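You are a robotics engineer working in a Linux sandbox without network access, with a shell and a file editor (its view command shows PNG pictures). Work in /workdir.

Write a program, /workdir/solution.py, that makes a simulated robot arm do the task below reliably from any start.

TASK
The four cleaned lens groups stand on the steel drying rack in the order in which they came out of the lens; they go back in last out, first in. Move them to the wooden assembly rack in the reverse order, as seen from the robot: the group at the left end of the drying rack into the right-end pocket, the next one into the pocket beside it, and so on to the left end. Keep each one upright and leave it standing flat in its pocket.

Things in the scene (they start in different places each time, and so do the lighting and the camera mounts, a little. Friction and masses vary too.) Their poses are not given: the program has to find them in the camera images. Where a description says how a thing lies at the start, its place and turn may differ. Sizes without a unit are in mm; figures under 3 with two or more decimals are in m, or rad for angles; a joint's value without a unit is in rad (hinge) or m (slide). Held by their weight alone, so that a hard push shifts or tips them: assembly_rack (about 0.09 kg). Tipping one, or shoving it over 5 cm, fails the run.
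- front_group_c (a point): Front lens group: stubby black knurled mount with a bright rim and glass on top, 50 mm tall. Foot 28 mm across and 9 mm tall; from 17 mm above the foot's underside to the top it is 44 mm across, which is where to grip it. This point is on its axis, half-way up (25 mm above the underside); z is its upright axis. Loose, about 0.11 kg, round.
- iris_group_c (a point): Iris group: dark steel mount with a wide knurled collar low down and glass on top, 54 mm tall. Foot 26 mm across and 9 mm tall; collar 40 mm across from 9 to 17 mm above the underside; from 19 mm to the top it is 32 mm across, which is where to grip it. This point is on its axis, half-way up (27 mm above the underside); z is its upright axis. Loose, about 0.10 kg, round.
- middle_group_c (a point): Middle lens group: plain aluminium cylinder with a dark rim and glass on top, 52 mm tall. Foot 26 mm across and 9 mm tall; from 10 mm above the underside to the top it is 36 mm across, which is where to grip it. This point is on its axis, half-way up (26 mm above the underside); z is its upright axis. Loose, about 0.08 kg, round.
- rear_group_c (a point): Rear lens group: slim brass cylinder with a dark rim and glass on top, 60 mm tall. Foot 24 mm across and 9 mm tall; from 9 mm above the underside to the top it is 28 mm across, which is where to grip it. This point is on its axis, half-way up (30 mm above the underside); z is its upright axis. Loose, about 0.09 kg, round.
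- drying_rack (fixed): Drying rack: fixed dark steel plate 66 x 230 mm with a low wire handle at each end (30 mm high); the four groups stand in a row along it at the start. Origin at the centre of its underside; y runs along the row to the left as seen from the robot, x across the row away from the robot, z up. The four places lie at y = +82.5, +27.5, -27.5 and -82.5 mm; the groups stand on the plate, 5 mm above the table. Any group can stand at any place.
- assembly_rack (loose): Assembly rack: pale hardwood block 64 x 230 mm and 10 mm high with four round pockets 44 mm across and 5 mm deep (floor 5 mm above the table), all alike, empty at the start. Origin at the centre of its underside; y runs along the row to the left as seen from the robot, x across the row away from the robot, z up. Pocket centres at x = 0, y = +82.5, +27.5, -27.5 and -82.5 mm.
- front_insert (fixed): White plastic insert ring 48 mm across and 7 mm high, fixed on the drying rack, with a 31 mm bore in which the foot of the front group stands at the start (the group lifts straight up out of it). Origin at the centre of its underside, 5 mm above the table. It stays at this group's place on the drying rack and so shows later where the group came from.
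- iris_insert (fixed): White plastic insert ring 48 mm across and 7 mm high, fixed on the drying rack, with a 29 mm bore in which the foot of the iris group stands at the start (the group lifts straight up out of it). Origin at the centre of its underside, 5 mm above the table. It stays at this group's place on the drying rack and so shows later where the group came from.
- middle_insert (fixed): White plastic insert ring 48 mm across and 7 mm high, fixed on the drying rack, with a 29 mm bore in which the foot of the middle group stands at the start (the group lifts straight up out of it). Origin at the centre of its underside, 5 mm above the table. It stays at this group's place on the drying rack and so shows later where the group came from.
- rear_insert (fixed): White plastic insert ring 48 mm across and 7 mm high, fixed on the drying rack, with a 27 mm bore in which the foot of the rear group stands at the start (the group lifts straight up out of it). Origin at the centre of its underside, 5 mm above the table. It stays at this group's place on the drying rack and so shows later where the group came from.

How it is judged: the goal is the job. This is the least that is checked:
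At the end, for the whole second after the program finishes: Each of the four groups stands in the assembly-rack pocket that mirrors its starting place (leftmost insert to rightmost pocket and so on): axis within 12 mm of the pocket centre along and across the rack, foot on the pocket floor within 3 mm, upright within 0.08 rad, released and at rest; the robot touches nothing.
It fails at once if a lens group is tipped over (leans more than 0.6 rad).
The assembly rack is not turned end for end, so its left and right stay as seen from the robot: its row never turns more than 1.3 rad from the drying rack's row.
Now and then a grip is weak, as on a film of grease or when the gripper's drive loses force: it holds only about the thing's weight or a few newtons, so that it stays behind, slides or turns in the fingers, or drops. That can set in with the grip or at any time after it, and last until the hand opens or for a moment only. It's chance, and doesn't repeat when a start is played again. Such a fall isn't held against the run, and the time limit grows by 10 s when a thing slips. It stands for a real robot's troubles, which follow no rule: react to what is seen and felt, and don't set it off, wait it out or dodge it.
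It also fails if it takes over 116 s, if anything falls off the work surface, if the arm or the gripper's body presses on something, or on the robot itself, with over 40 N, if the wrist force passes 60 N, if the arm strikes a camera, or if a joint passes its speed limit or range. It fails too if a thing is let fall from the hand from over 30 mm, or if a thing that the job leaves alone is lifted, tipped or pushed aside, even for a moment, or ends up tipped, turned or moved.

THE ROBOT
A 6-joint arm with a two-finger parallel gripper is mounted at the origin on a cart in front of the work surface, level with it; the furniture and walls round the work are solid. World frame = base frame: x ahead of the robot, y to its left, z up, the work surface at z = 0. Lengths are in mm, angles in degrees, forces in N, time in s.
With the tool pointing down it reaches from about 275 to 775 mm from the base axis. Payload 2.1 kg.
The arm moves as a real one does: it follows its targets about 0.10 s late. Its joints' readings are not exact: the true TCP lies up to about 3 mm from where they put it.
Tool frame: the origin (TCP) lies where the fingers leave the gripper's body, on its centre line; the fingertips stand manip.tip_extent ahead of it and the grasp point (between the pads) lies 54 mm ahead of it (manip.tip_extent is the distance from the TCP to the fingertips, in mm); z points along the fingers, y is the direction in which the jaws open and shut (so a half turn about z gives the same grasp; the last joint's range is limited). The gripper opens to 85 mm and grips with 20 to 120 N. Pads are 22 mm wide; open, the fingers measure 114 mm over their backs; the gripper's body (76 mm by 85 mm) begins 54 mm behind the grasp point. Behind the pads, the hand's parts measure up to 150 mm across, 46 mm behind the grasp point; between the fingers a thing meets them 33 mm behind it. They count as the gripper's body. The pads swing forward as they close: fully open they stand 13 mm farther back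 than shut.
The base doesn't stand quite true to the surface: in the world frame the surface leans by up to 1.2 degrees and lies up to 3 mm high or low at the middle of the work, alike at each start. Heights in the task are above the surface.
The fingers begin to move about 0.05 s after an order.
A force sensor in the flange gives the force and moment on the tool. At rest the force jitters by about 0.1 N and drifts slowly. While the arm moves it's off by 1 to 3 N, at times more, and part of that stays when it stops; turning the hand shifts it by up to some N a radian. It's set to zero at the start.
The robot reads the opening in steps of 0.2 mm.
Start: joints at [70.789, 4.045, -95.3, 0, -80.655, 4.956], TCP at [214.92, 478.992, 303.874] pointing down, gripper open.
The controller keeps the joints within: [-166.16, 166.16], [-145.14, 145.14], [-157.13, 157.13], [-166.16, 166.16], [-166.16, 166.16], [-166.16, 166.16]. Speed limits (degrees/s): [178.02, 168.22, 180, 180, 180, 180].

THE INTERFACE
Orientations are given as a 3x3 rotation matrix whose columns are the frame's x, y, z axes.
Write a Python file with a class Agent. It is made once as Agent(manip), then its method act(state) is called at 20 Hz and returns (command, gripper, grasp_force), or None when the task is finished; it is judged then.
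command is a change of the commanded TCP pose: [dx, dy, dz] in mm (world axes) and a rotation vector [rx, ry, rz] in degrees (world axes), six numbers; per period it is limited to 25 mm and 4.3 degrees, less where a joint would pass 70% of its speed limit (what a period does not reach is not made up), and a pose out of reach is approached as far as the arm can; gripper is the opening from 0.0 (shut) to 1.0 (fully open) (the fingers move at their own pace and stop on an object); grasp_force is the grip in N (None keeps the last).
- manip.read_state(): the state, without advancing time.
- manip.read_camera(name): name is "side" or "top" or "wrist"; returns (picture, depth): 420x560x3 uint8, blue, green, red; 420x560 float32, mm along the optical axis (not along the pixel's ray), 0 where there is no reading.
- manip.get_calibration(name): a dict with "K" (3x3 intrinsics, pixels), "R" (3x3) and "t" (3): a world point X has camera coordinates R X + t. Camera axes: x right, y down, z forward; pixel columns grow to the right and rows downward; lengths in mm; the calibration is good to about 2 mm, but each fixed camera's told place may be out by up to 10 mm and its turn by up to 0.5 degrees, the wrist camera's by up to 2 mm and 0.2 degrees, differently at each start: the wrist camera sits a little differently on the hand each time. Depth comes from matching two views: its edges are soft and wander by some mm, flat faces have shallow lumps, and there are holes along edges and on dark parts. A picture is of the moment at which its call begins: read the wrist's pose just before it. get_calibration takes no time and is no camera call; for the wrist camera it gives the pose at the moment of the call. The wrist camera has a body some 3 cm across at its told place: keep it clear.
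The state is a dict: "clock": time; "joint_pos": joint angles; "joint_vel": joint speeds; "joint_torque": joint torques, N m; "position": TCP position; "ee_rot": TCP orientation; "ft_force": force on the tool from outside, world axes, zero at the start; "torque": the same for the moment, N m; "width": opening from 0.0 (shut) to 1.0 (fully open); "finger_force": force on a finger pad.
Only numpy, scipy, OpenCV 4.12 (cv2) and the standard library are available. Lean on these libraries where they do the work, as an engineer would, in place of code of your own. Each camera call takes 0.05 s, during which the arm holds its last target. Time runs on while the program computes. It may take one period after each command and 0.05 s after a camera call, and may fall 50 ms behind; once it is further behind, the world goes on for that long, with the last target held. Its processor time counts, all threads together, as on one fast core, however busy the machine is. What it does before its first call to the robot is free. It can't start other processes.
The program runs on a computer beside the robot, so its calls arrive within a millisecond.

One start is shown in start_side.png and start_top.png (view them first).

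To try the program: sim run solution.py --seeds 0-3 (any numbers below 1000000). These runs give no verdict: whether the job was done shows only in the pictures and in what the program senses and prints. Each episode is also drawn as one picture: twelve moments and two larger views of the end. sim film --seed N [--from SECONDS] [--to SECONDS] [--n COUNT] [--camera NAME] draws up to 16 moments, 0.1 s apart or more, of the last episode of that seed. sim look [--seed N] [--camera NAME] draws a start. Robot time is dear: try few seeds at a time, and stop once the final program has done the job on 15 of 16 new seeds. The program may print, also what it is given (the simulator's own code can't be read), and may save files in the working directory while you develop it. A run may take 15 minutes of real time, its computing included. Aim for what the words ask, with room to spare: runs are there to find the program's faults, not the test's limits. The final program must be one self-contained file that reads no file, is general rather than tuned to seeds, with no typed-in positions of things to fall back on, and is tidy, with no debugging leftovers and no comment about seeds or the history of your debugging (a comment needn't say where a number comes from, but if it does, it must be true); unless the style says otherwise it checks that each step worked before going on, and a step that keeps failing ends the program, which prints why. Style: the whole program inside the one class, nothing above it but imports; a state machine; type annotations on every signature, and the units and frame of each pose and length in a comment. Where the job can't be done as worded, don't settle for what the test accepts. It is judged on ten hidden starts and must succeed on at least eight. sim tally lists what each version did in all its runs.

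View /workdir/start_side.png

View /workdir/start_top.png

```bash
cd /workdir; ls -la; sim --help; sim run --help; sim look --help; sim film --help; nproc; python3 -c "import cv2,scipy,numpy;print(cv2.__version__,scipy.__version__,numpy.__version__)"
```

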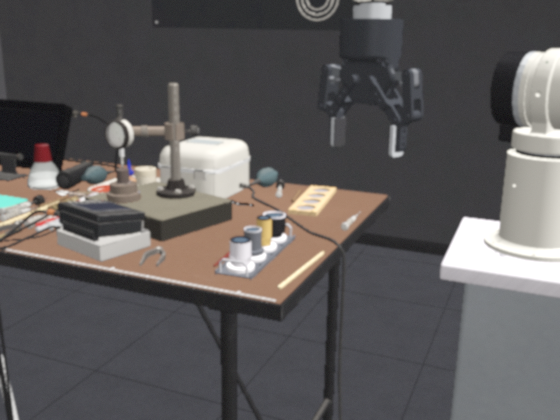

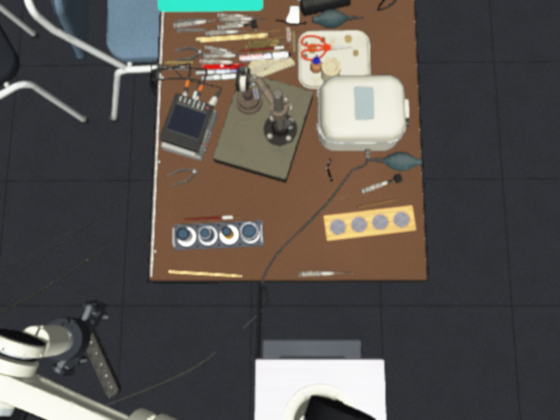

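```text
total 624
drwxr-xr-x  3 agent agent   4096 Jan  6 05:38 .
drwxr-xr-x 23 root  root    4096 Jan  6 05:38 ..
drwxr-xr-x  2 agent agent   4096 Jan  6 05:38 pics
-rw-r--r--  1 agent agent 306661 Jan  1  1970 start_side.png
-rw-r--r--  1 agent agent 317157 Jan  1  1970 start_top.png
usage: sim [-h] {run,look,film,tally} ...

positional arguments:
  {run,look,film,tally}

options:
  -h, --help            show this help message and exit
usage: sim run [-h] [--seeds SEEDS] [--film] program

positional arguments:
  program

options:
  -h, --help     show this help message and exit
  --seeds SEEDS
  --film
usage: sim look [-h] [--seed SEED] [--camera CAMERA]

options:
  -h, --help       show this help message and exit
  --seed SEED
  --camera CAMERA
usage: sim film [-h] [--seed SEED] [--from START] [--to STOP] [--n N]
                [--camera CAMERA]

options:
  -h, --help       show this help message and exit
  --seed SEED
  --from START
  --to STOP
  --n N
  --camera CAMERA
4
4.12.0 1.16.1 2.3.5
```

```bash
cd /workdir; for s in 1 2 3; do sim look --seed $s --camera top; done; sim look --seed 1 --camera wrist; sim look --seed 1; ls pics; sim tally
```

```text
picture: /workdir/pics/look_1.png
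picture: /workdir/pics/look_2.png
picture: /workdir/pics/look_3.png
picture: /workdir/pics/look_4.png
picture: /workdir/pics/look_5.png
look_1.png
look_2.png
look_3.png
look_4.png
look_5.png
no runs yet
```

```bash
cd /workdir; python3 -c "
import cv2,numpy as np
ims=[cv2.imread(f'pics/look_{i}.png') for i in range(1,6)]
print([i.shape for i in ims])
cv2.imwrite('m.png',np.vstack([np.hstack(ims[:2]),np.hstack(ims[2:4])]))
"
```

View /workdir/m.png

View /workdir/pics/look_5.png

```text
[(420, 560, 3), (420, 560, 3), (420, 560, 3), (420, 560, 3), (420, 560, 3)]
```

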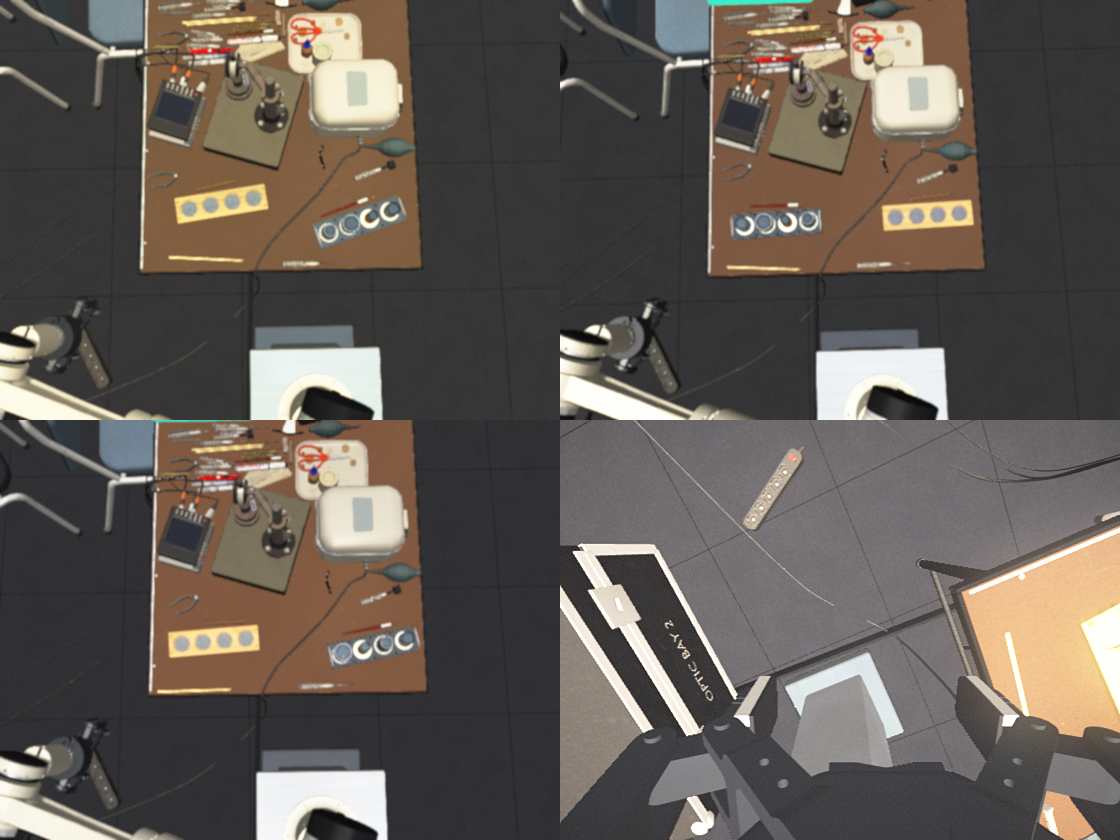

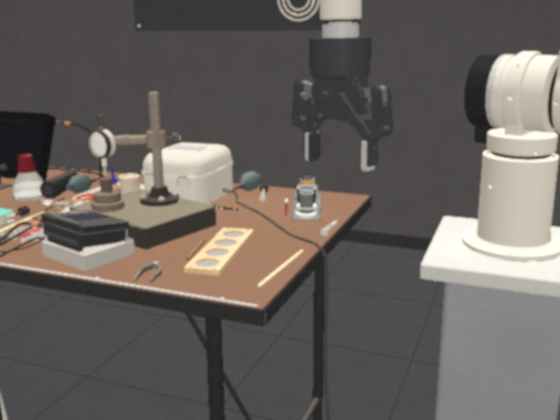

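```bash
cd /workdir; mkdir -p d; cat > probe0.py <<'E'
import numpy as np, pickle
np.set_printoptions(precision=3,suppress=True)
class Agent:
    def __init__(s,m):
        s.m=m
    def act(s,st):
        m=s.m
        print(st, m.tip_extent, [a for a in dir(m) if not a.startswith('_')])
        o={'st':st}
        for n in ['top','side','wrist']:
            c=m.get_calibration(n); o[n]=(c,)+tuple(m.read_camera(n))
            print(n,c, -c['R'].T@c['t'])
        c=o['wrist'][0]
        print('cam in tool', st['ee_rot'].T@(-c['R'].T@c['t']-st['position']), st['ee_rot'].T@c['R'].T)
        pickle.dump(o,open('/workdir/d/p0.pkl','wb'))
        return None
E
sim run probe0.py --seeds 1
```

```text
seed 1: ran (1.45 s)
  peaks (forces smoothed over 0.04 s; joint_speed as a share of its limit): {'wrist_N': 0.02, 'joint_speed': 0.0}
  printed:
    {'clock': 0.0, 'joint_pos': array([ 70.789,   4.047, -95.325,   0.003, -80.655,   4.957]), 'joint_vel': array([-0.01 , -0.006, -0.023, -0.019,  0.017,  0.024]), 'joint_torque': array([  0.172, -27.926,  21.35 ,  -0.769,   0.   ,   0.007]), 'position': array([214.859, 478.857, 303.631]), 'ee_rot': array([[ 0.409,  0.912, -0.   ],
           [ 0.912, -0.409, -0.   ],
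           [-0.   , -0.   , -1.   ]]), 'ft_force': array([0., 0., 0.]), 'torque': array([0.005, 0.003, 0.002]), 'finger_force': 0.0, 'width': 1.0008196721311475} 72.6 ['PlanningError', 'get_calibration', 'read_camera', 'read_state', 'tip_extent']
    top {'K': array([[533.842,   0.   , 284.352],
           [  0.   , 533.842, 216.112],
           [  0.   ,   0.   ,   1.   ]]), 'R': array([[-0.019, -1.   ,  0.   ],
           [-0.989,  0.019, -0.148],
           [ 0.148, -0.003, -0.989]]), 't': array([  89.049,  467.031, 1287.999])} [ 272.738   84.467 1342.933]
    side {'K': array([[635.805,   0.   , 270.852],
           [  0.   , 635.805, 208.161],
           [  0.   ,   0.   ,   1.   ]]), 'R': array([[-0.929, -0.369, -0.013],
           [-0.091,  0.264, -0.96 ],
           [ 0.358, -0.891, -0.279]]), 't': array([ 465.727,   69.03 , 1237.536])} [  -3.502 1256.534  417.458]
    wrist {'K': array([[297.927,   0.   , 281.186],
           [  0.   , 297.927, 208.534],
           [  0.   ,   0.   ,   1.   ]]), 'R': array([[ 0.912, -0.409,  0.   ],
           [-0.395, -0.88 ,  0.263],
           [-0.107, -0.24 , -0.965]]), 't': array([ 13.108, 473.589, 515.142])} [230.335 545.888 372.534]
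    cam in tool [ 67.458 -13.324 -68.936] [[ 0.    -0.965 -0.262]
     [ 1.     0.     0.   ]
     [-0.    -0.262  0.965]]
1 run
```

```bash
cd /workdir; cat > probe1.py <<'E'
import numpy as np, pickle, cv2
from scipy.spatial.transform import Rotation as Rot
np.set_printoptions(precision=2,suppress=True)
class Agent:
    def __init__(s,m):
        s.m=m; s.g=s.run(); s.grip=1.0; s.o=[]
    def act(s,st):
        s.st=st
        try: return next(s.g),s.grip,40
        except StopIteration: return None
    def move(s,p,yaw,v=250):
        R=np.array([[np.cos(yaw),np.sin(yaw),0],[np.sin(yaw),-np.cos(yaw),0],[0,0,-1]])
        d=np.array(p)-s.p; r=np.degrees(Rot.from_matrix(R@s.R.T).as_rotvec())
        n=int(max(np.linalg.norm(d)/v,np.linalg.norm(r)/50,.3)*1.5*20)
        u=np.linspace(0,1,n+1); u=np.diff(u*u*(3-2*u))
        for k in u: yield np.r_[d*k,r*k]
        s.p=np.array(p,float); s.R=R
        for i in range(8): yield np.zeros(6)
        print(s.st['clock'],s.st['position'],s.st['joint_pos'],s.st['ft_force'])
    def snap(s,n='wrist'):
        st=s.m.read_state(); c=s.m.get_calibration(n); s.o.append((n,st,c)+tuple(s.m.read_camera(n)))
    def run(s):
        s.p=s.st['position'].copy(); s.R=s.st['ee_rot'].copy()
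        s.snap('top'); s.snap('side')
        for p,yaw in [((450,170,260),90),((450,170,180),90),((450,0,260),90),((450,-200,260),90),((450,-200,180),90),((450,-200,180),0),((450,-200,180),-90)]:
            yield from s.move(p,np.radians(yaw)); s.snap()
        for g in (0.75,0.5,0.25,0):
            s.grip=g
            for i in range(12):
                yield np.zeros(6); print(round(s.st['width']*85,1),end=' ')
            s.snap()
        pickle.dump(s.o,open('/workdir/d/p1.pkl','wb'))
E
sim run probe1.py --seeds 1
cat > show.py <<'E'
import pickle,sys,cv2,numpy as np
o=pickle.load(open(sys.argv[1],'rb'))
def cloud(c,d):
    v,u=np.mgrid[:420,:560];K=c['K']
    P=np.dstack([(u-K[0,2])/K[0,0]*d,(v-K[1,2])/K[1,1]*d,d])
    return (P-c['t'])@c['R']
rows=[]
for i in map(int,sys.argv[2:]):
    n,st,c,im,d=o[i][:5]
    z=cloud(c,d)[...,2]
    h=cv2.applyColorMap(np.clip((z+10)*3,0,255).astype(np.uint8),cv2.COLORMAP_TURBO);h[d==0]=0
    rows.append(np.hstack([im,h]))
cv2.imwrite('m.png',np.vstack(rows))
E
python3 show.py d/p1.pkl 0 2 3; cp m.png m1.png; python3 show.py d/p1.pkl 5 6 7; cp m.png m2.png;  python3 show.py d/p1.pkl 8 10 12
```

View /workdir/m1.png

View /workdir/m2.png

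View /workdir/m.png

```text
seed 1: ran (17.95 s)
  peaks (forces smoothed over 0.04 s; joint_speed as a share of its limit): {'wrist_N': 1.54, 'joint_speed': 0.27}
  printed:
    2.8 [450.   170.13 260.42] [  26.11   -1.73 -106.2     0.02  -75.51  -63.91] [ 1.09  2.94 -0.4 ]
    3.7 [450.14 170.29 180.67] [  26.11    2.87 -111.15    0.03  -65.92  -63.91] [ 2.22  2.42 -0.49]
    5.25 [449.99   0.47 260.36] [   5.83   -7.01 -111.19    0.03  -75.8   -84.23] [1.7  2.71 0.08]
    6.9 [ 450.07 -199.44  260.04] [ -18.63    0.2  -104.32    0.03  -75.52 -108.69] [ 2.01  2.89 -0.14]
    7.8 [ 450.34 -199.63  180.78] [ -18.64    4.7  -109.22    0.03  -66.03 -108.69] [2.1  2.21 0.83]
    10.9 [ 450.11 -199.94  180.4 ] [ -18.67    4.71 -109.25    0.01  -65.99  -18.67] [-5.59  0.11  0.22]
    14.0 [ 450.05 -199.9   180.17] [ -18.65    4.74 -109.25   -0.03  -65.99   71.37] [-8.18  8.39 -0.3 ]
    85.1 79.5 72.9 66.0 63.9 63.7 63.7 63.7 63.7 63.7 63.7 63.7 63.7 58.0 50.7 43.5 42.5 42.5 42.5 42.5 42.5 42.5 42.5 42.5 42.5 36.6 29.2 22.3 21.3 21.2 21.2 21.2 21.2 21.2 21.2 21.2 21.2 15.3 8.0 1.0 0.0 0.0 0.0 0.0 0.0 0.0 0.0 0.0 
seed 1 drawn, picture: /workdir/pics/film_2_1.png
1 run
```

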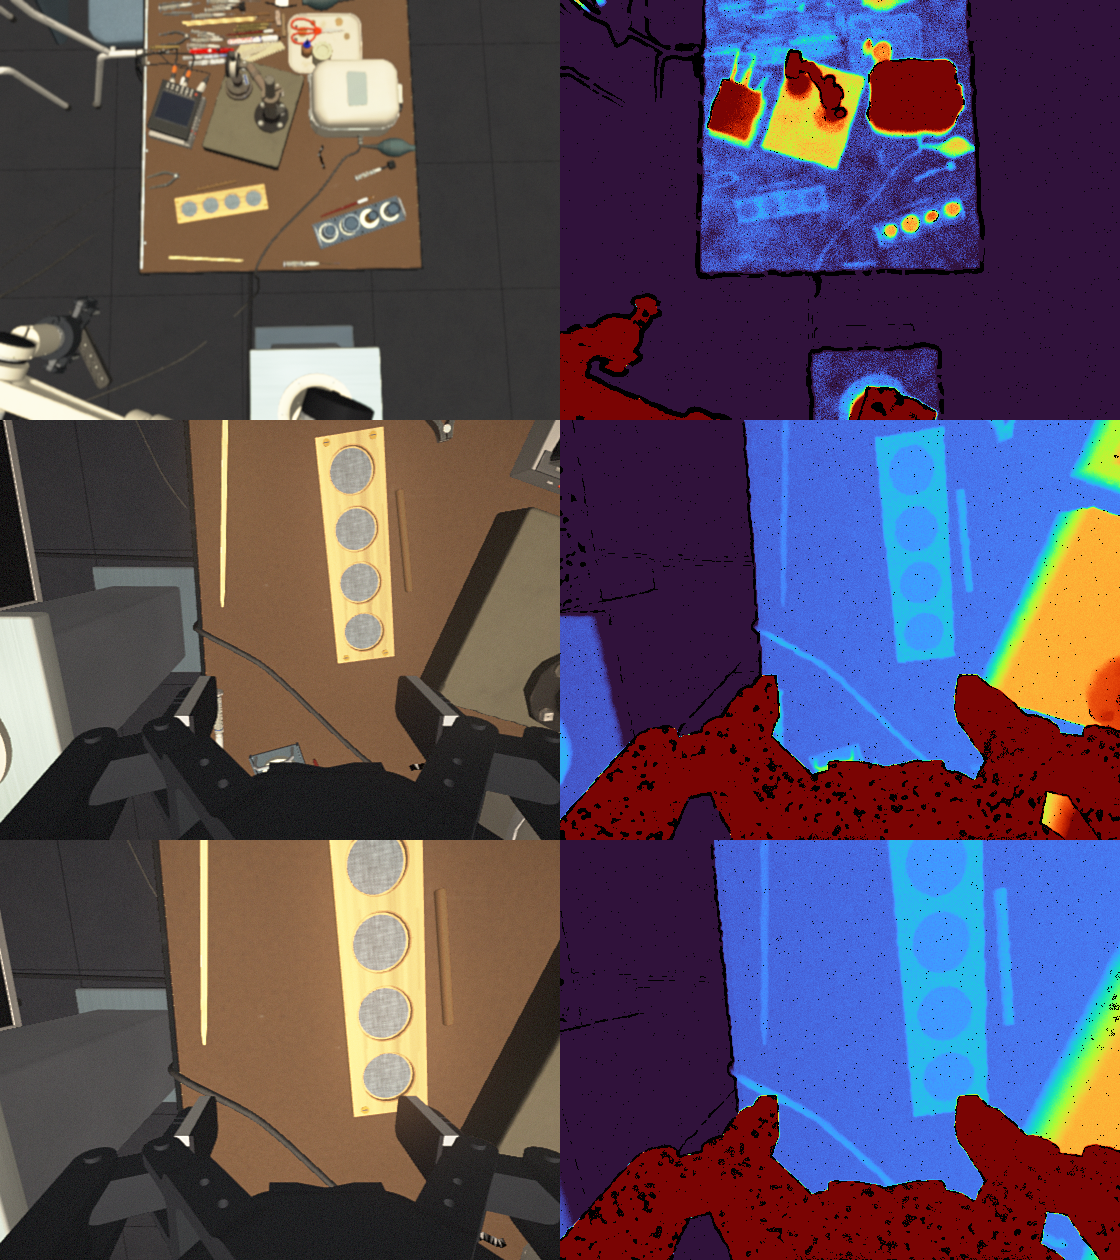

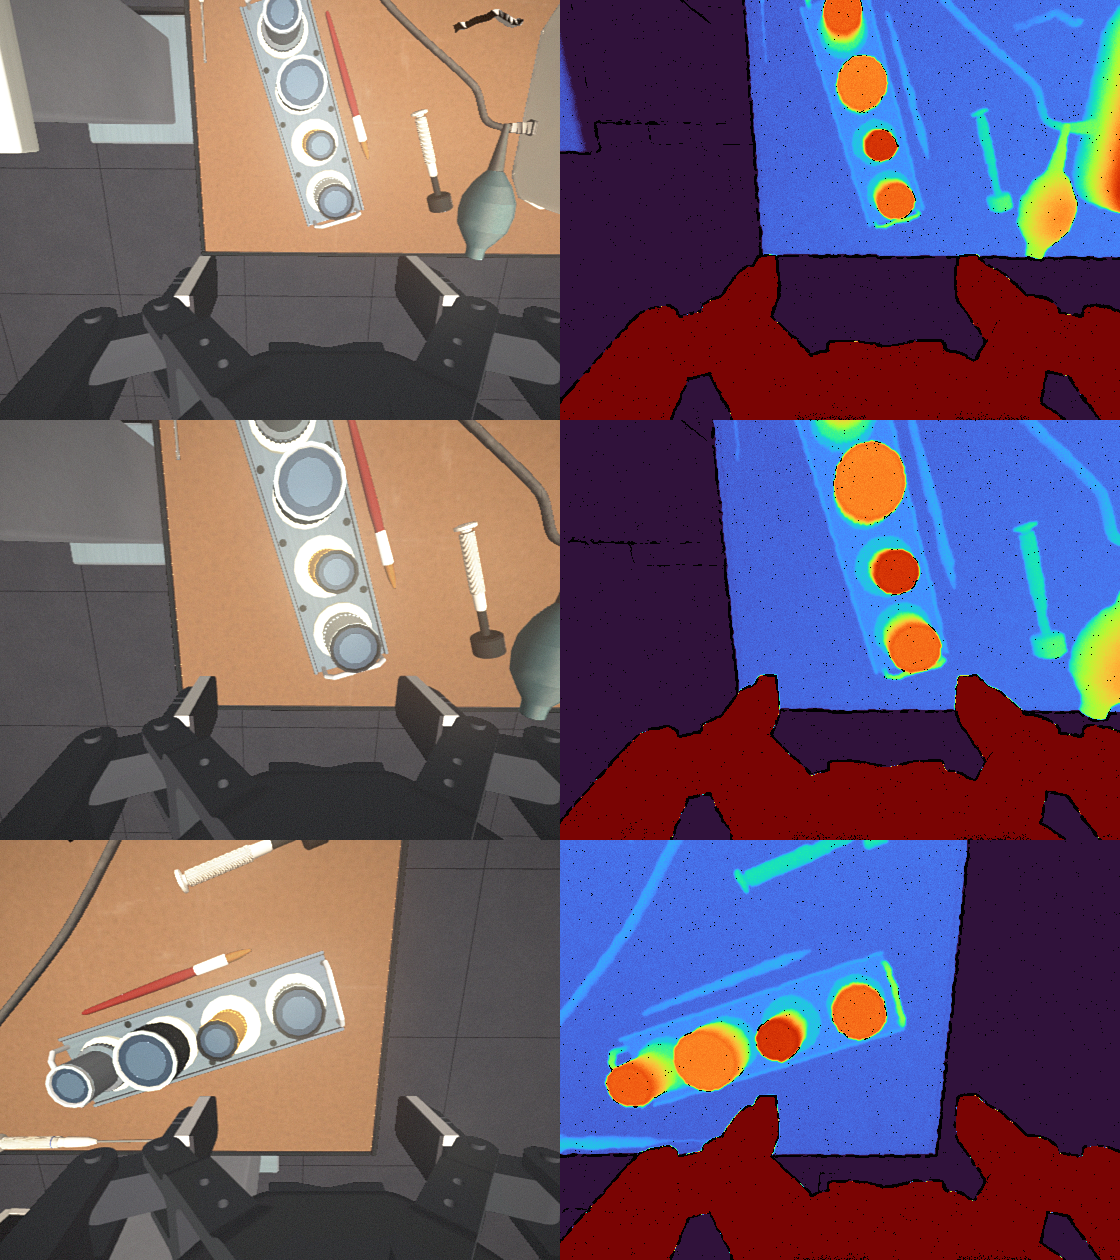

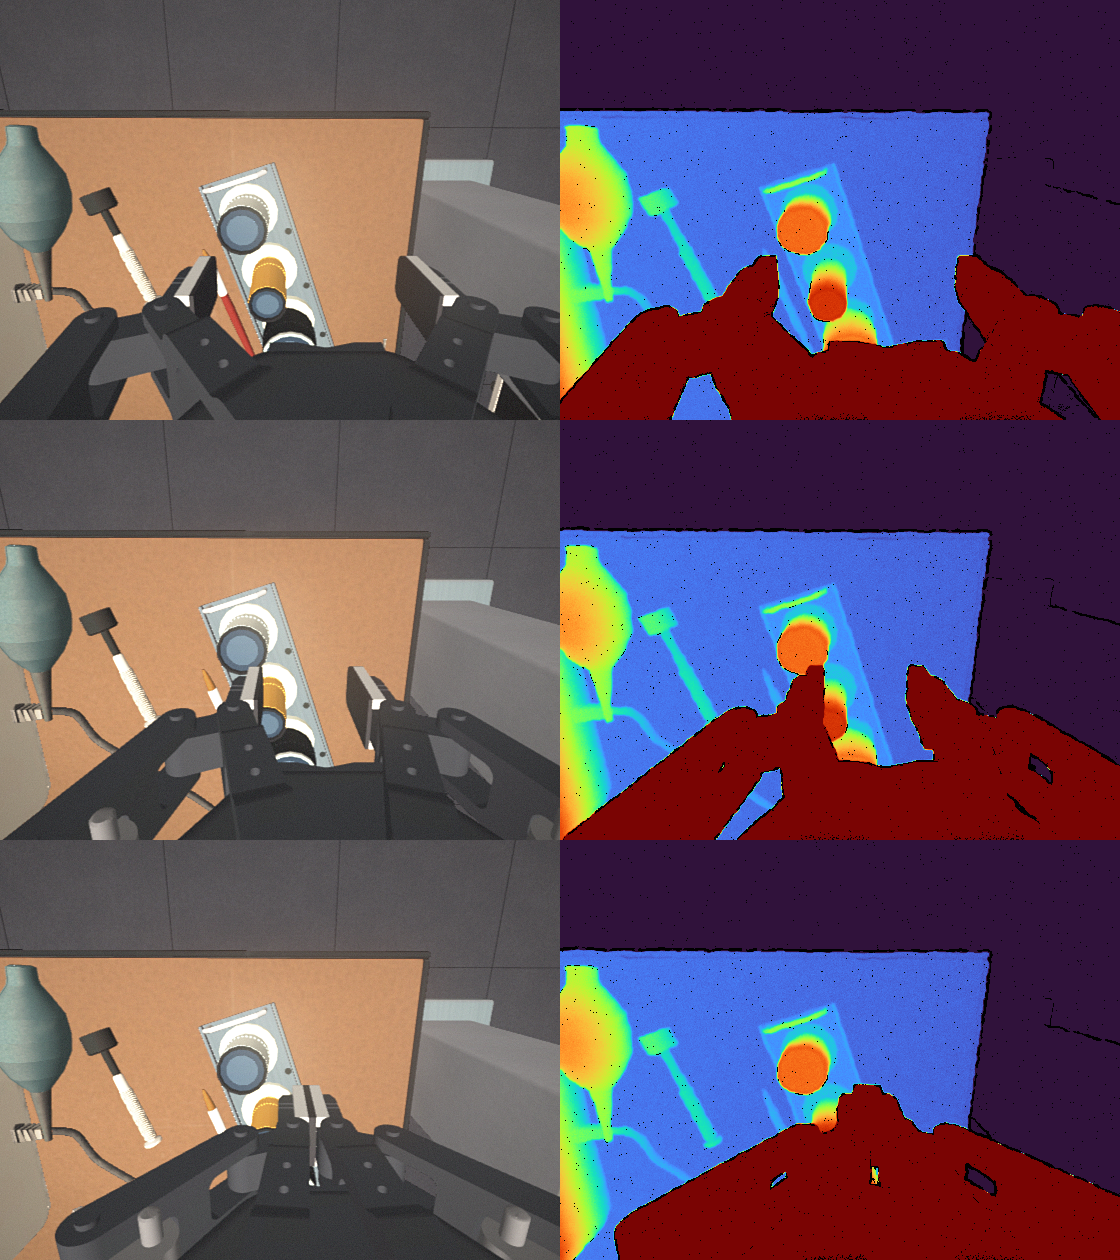

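```bash
cd /workdir; cat > an.py <<'E'
import pickle,sys,cv2,numpy as np,time
np.set_printoptions(precision=2,suppress=True)
o=pickle.load(open('d/p1.pkl','rb'))
def cloud(c,d):
    v,u=np.mgrid[:420,:560];K=c['K']
    P=np.dstack([(u-K[0,2])/K[0,0]*d,(v-K[1,2])/K[1,1]*d,d])
    return (P-c['t'])@c['R']
for i in [0,2,3,4,5,6,7,8]:
    n,st,c,im,d=o[i]; P=cloud(c,d)
    Q=P[(d>0)&(abs(P[...,2])<15)&(P[...,0]>340)]
    A=np.c_[Q[:,0]-450,Q[:,1],np.ones(len(Q))]; k=np.ones(len(Q),bool)
    for th in (6,4,3,2,1.5,1.5):
        w=np.linalg.lstsq(A[k],Q[k,2],rcond=None)[0]; r=Q[:,2]-A@w; k=abs(r)<th*(2 if i==0 else 1)
    print(i,n,'plane',np.degrees(w[:2]),w[2],'sd',r[k].std(), 'ext',Q[k].min(0),Q[k].max(0))
    h=P[...,2]-(w[0]*(P[...,0]-450)+w[1]*P[...,1]+w[2])
    m=((h>(48 if i else 35))&(h<75)&(d>0)).astype(np.uint8)
    N,L=cv2.connectedComponents(m)
    for l in range(1,N):
        q=P[L==l];hh=h[L==l]
        if len(q)<40: continue
        top=np.percentile(hh,70); q=q[abs(hh-top)<(2 if i else 10)]
        cc,r=cv2.minEnclosingCircle(q[:,:2].astype(np.float32))
        if cc[0]<560: print('   ',len(q),np.array(cc),q.mean(0),round(2*r,1),round(top,1))
for i in [8,9,10,11,12]:
    n,st,c,im,d=o[i]; T=(cloud(c,d)-st['position'])@st['ee_rot']
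    q=T[(d>0)&(T[...,2]>38)&(T[...,2]<80)]
    print(st['width']*85)
    for s in (q[q[:,1]<0],q[q[:,1]>0]):
        print('  ',np.percentile(s,[1,50,99],axis=0).T.ravel())
E
python3 an.py
```

View /workdir/pics/film_2_1.png

```text
0 top plane [0.52 0.45] -5.57002842716107 sd 1.649883525994162 ext [ 340.02 -261.49  -11.27] [1075.18  793.1     8.73]
    129 [ 481.8 -186.5] [ 480.14 -185.04   48.74] 33.1 57.0
    73 [ 463.1 -133.6] [ 462.56 -131.74   54.03] 26.4 61.8
    174 [446.87 -80.02] [445.08 -80.43  47.27] 39.4 54.9
    90 [431.35 -32.57] [429.57 -31.87  45.71] 27.6 53.1
    35 [26.81 59.04] [28.69 62.69 50.82] 60.5 60.2
2 wrist plane [ 0.54 -0.09] 1.3596775876086624 sd 0.6673730728891238 ext [340.31 -54.03  -1.66] [736.69 356.7    5.33]
3 wrist plane [ 0.54 -0.09] 1.1536722317473767 sd 0.6371476626972499 ext [340.51 -60.76  -1.82] [690.66 328.14   4.92]
4 wrist plane [ 0.5  -0.14] 0.9825534835855981 sd 0.6658674865986972 ext [ 340.17 -277.84   -1.81] [753.66 186.97   5.7 ]
    696 [437.03 -41.3 ] [437.24 -40.56  58.46] 31.3 57.8
    1195 [453.94 -93.26] [453.44 -92.38  54.68] 44.8 53.8
    312 [ 470.59 -144.88] [ 470.81 -141.28   65.06] 27.7 63.6
5 wrist plane [ 0.44 -0.16] 0.19639014820434442 sd 0.6761339626163239 ext [ 342.64 -279.37   -2.03] [766.06 -12.93   4.79]
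    1032 [437.35 -43.37] [437.37 -44.79  57.69] 30.6 57.8
    1949 [453.98 -94.69] [454.12 -94.67  54.01] 43.1 53.9
    678 [ 471.08 -146.75] [ 470.56 -146.72   64.29] 26.8 63.8
    962 [ 487.71 -198.37] [ 487.52 -198.11   56.6 ] 34.8 55.9
6 wrist plane [ 0.45 -0.16] 0.012450653436984056 sd 0.6395640985027055 ext [ 342.38 -347.2    -2.16] [697.11 -41.82   4.11]
    4124 [454.28 -94.05] [454.13 -93.77  53.79] 43.3 53.8
    1426 [ 470.85 -146.52] [ 470.75 -146.31   64.22] 26.9 64.0
    1883 [ 487.85 -198.56] [ 487.37 -198.     56.33] 36.0 55.8
7 wrist plane [ 0.4  -0.07] 0.31048099889808856 sd 0.641903362883532 ext [ 343.98 -438.46   -1.92] [607.39  82.27   3.17]
    2096 [ 489.71 -198.32] [ 489.86 -198.11   56.35] 34.9 55.8
    1300 [ 472.44 -145.96] [ 473.3  -146.07   64.2 ] 27.9 63.8
    2879 [455.32 -93.36] [456.49 -93.79  53.97] 44.9 53.8
    1489 [439.05 -40.62] [439.8  -41.68  57.83] 34.3 57.7
8 wrist plane [0.49 0.01] 0.5745993490763285 sd 0.6297206057502265 ext [ 344.2  -280.17   -1.84] [693.59  33.15   4.11]
    1867 [ 490.05 -199.62] [ 489.89 -200.4    56.44] 36.1 55.9
    1003 [ 473.69 -148.  ] [ 473.12 -148.49   64.21] 28.6 63.6
    286 [ 456.56 -105.18] [ 455.85 -112.27   54.39] 38.9 54.1
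85.06967213114754
   [-49.61   6.51  12.01 -83.43 -44.57 -43.18  38.2   46.7   77.82]
   [-36.02   3.85  11.91  40.87  41.72  86.1   38.17  46.75  71.99]
63.720140515222475
   [-54.54   7.26  12.14 -92.07 -35.29 -32.29  38.25  49.17  73.89]
   [-29.27   4.72  12.06  30.24  31.18  81.81  38.24  49.26  74.65]
42.53483606557377
   [-66.32   7.77  11.99 -98.8  -27.3  -22.25  38.24  51.23  77.18]
   [-30.53   6.66  11.97  19.69  20.78  73.37  38.19  50.67  76.43]
21.185304449648708
   [ -68.62    8.03   11.99 -100.71  -17.97  -11.23   38.52   52.36   77.72]
   [-32.33   7.53  11.97   9.25  11.15  70.7   38.16  51.22  74.65]
0.0
   [-23.47  10.79  12.15 -66.66  -7.09  -0.13  38.15  51.93  74.42]
   [-30.87   8.57  12.09   0.16   6.15  72.    38.3   51.14  75.49]
```

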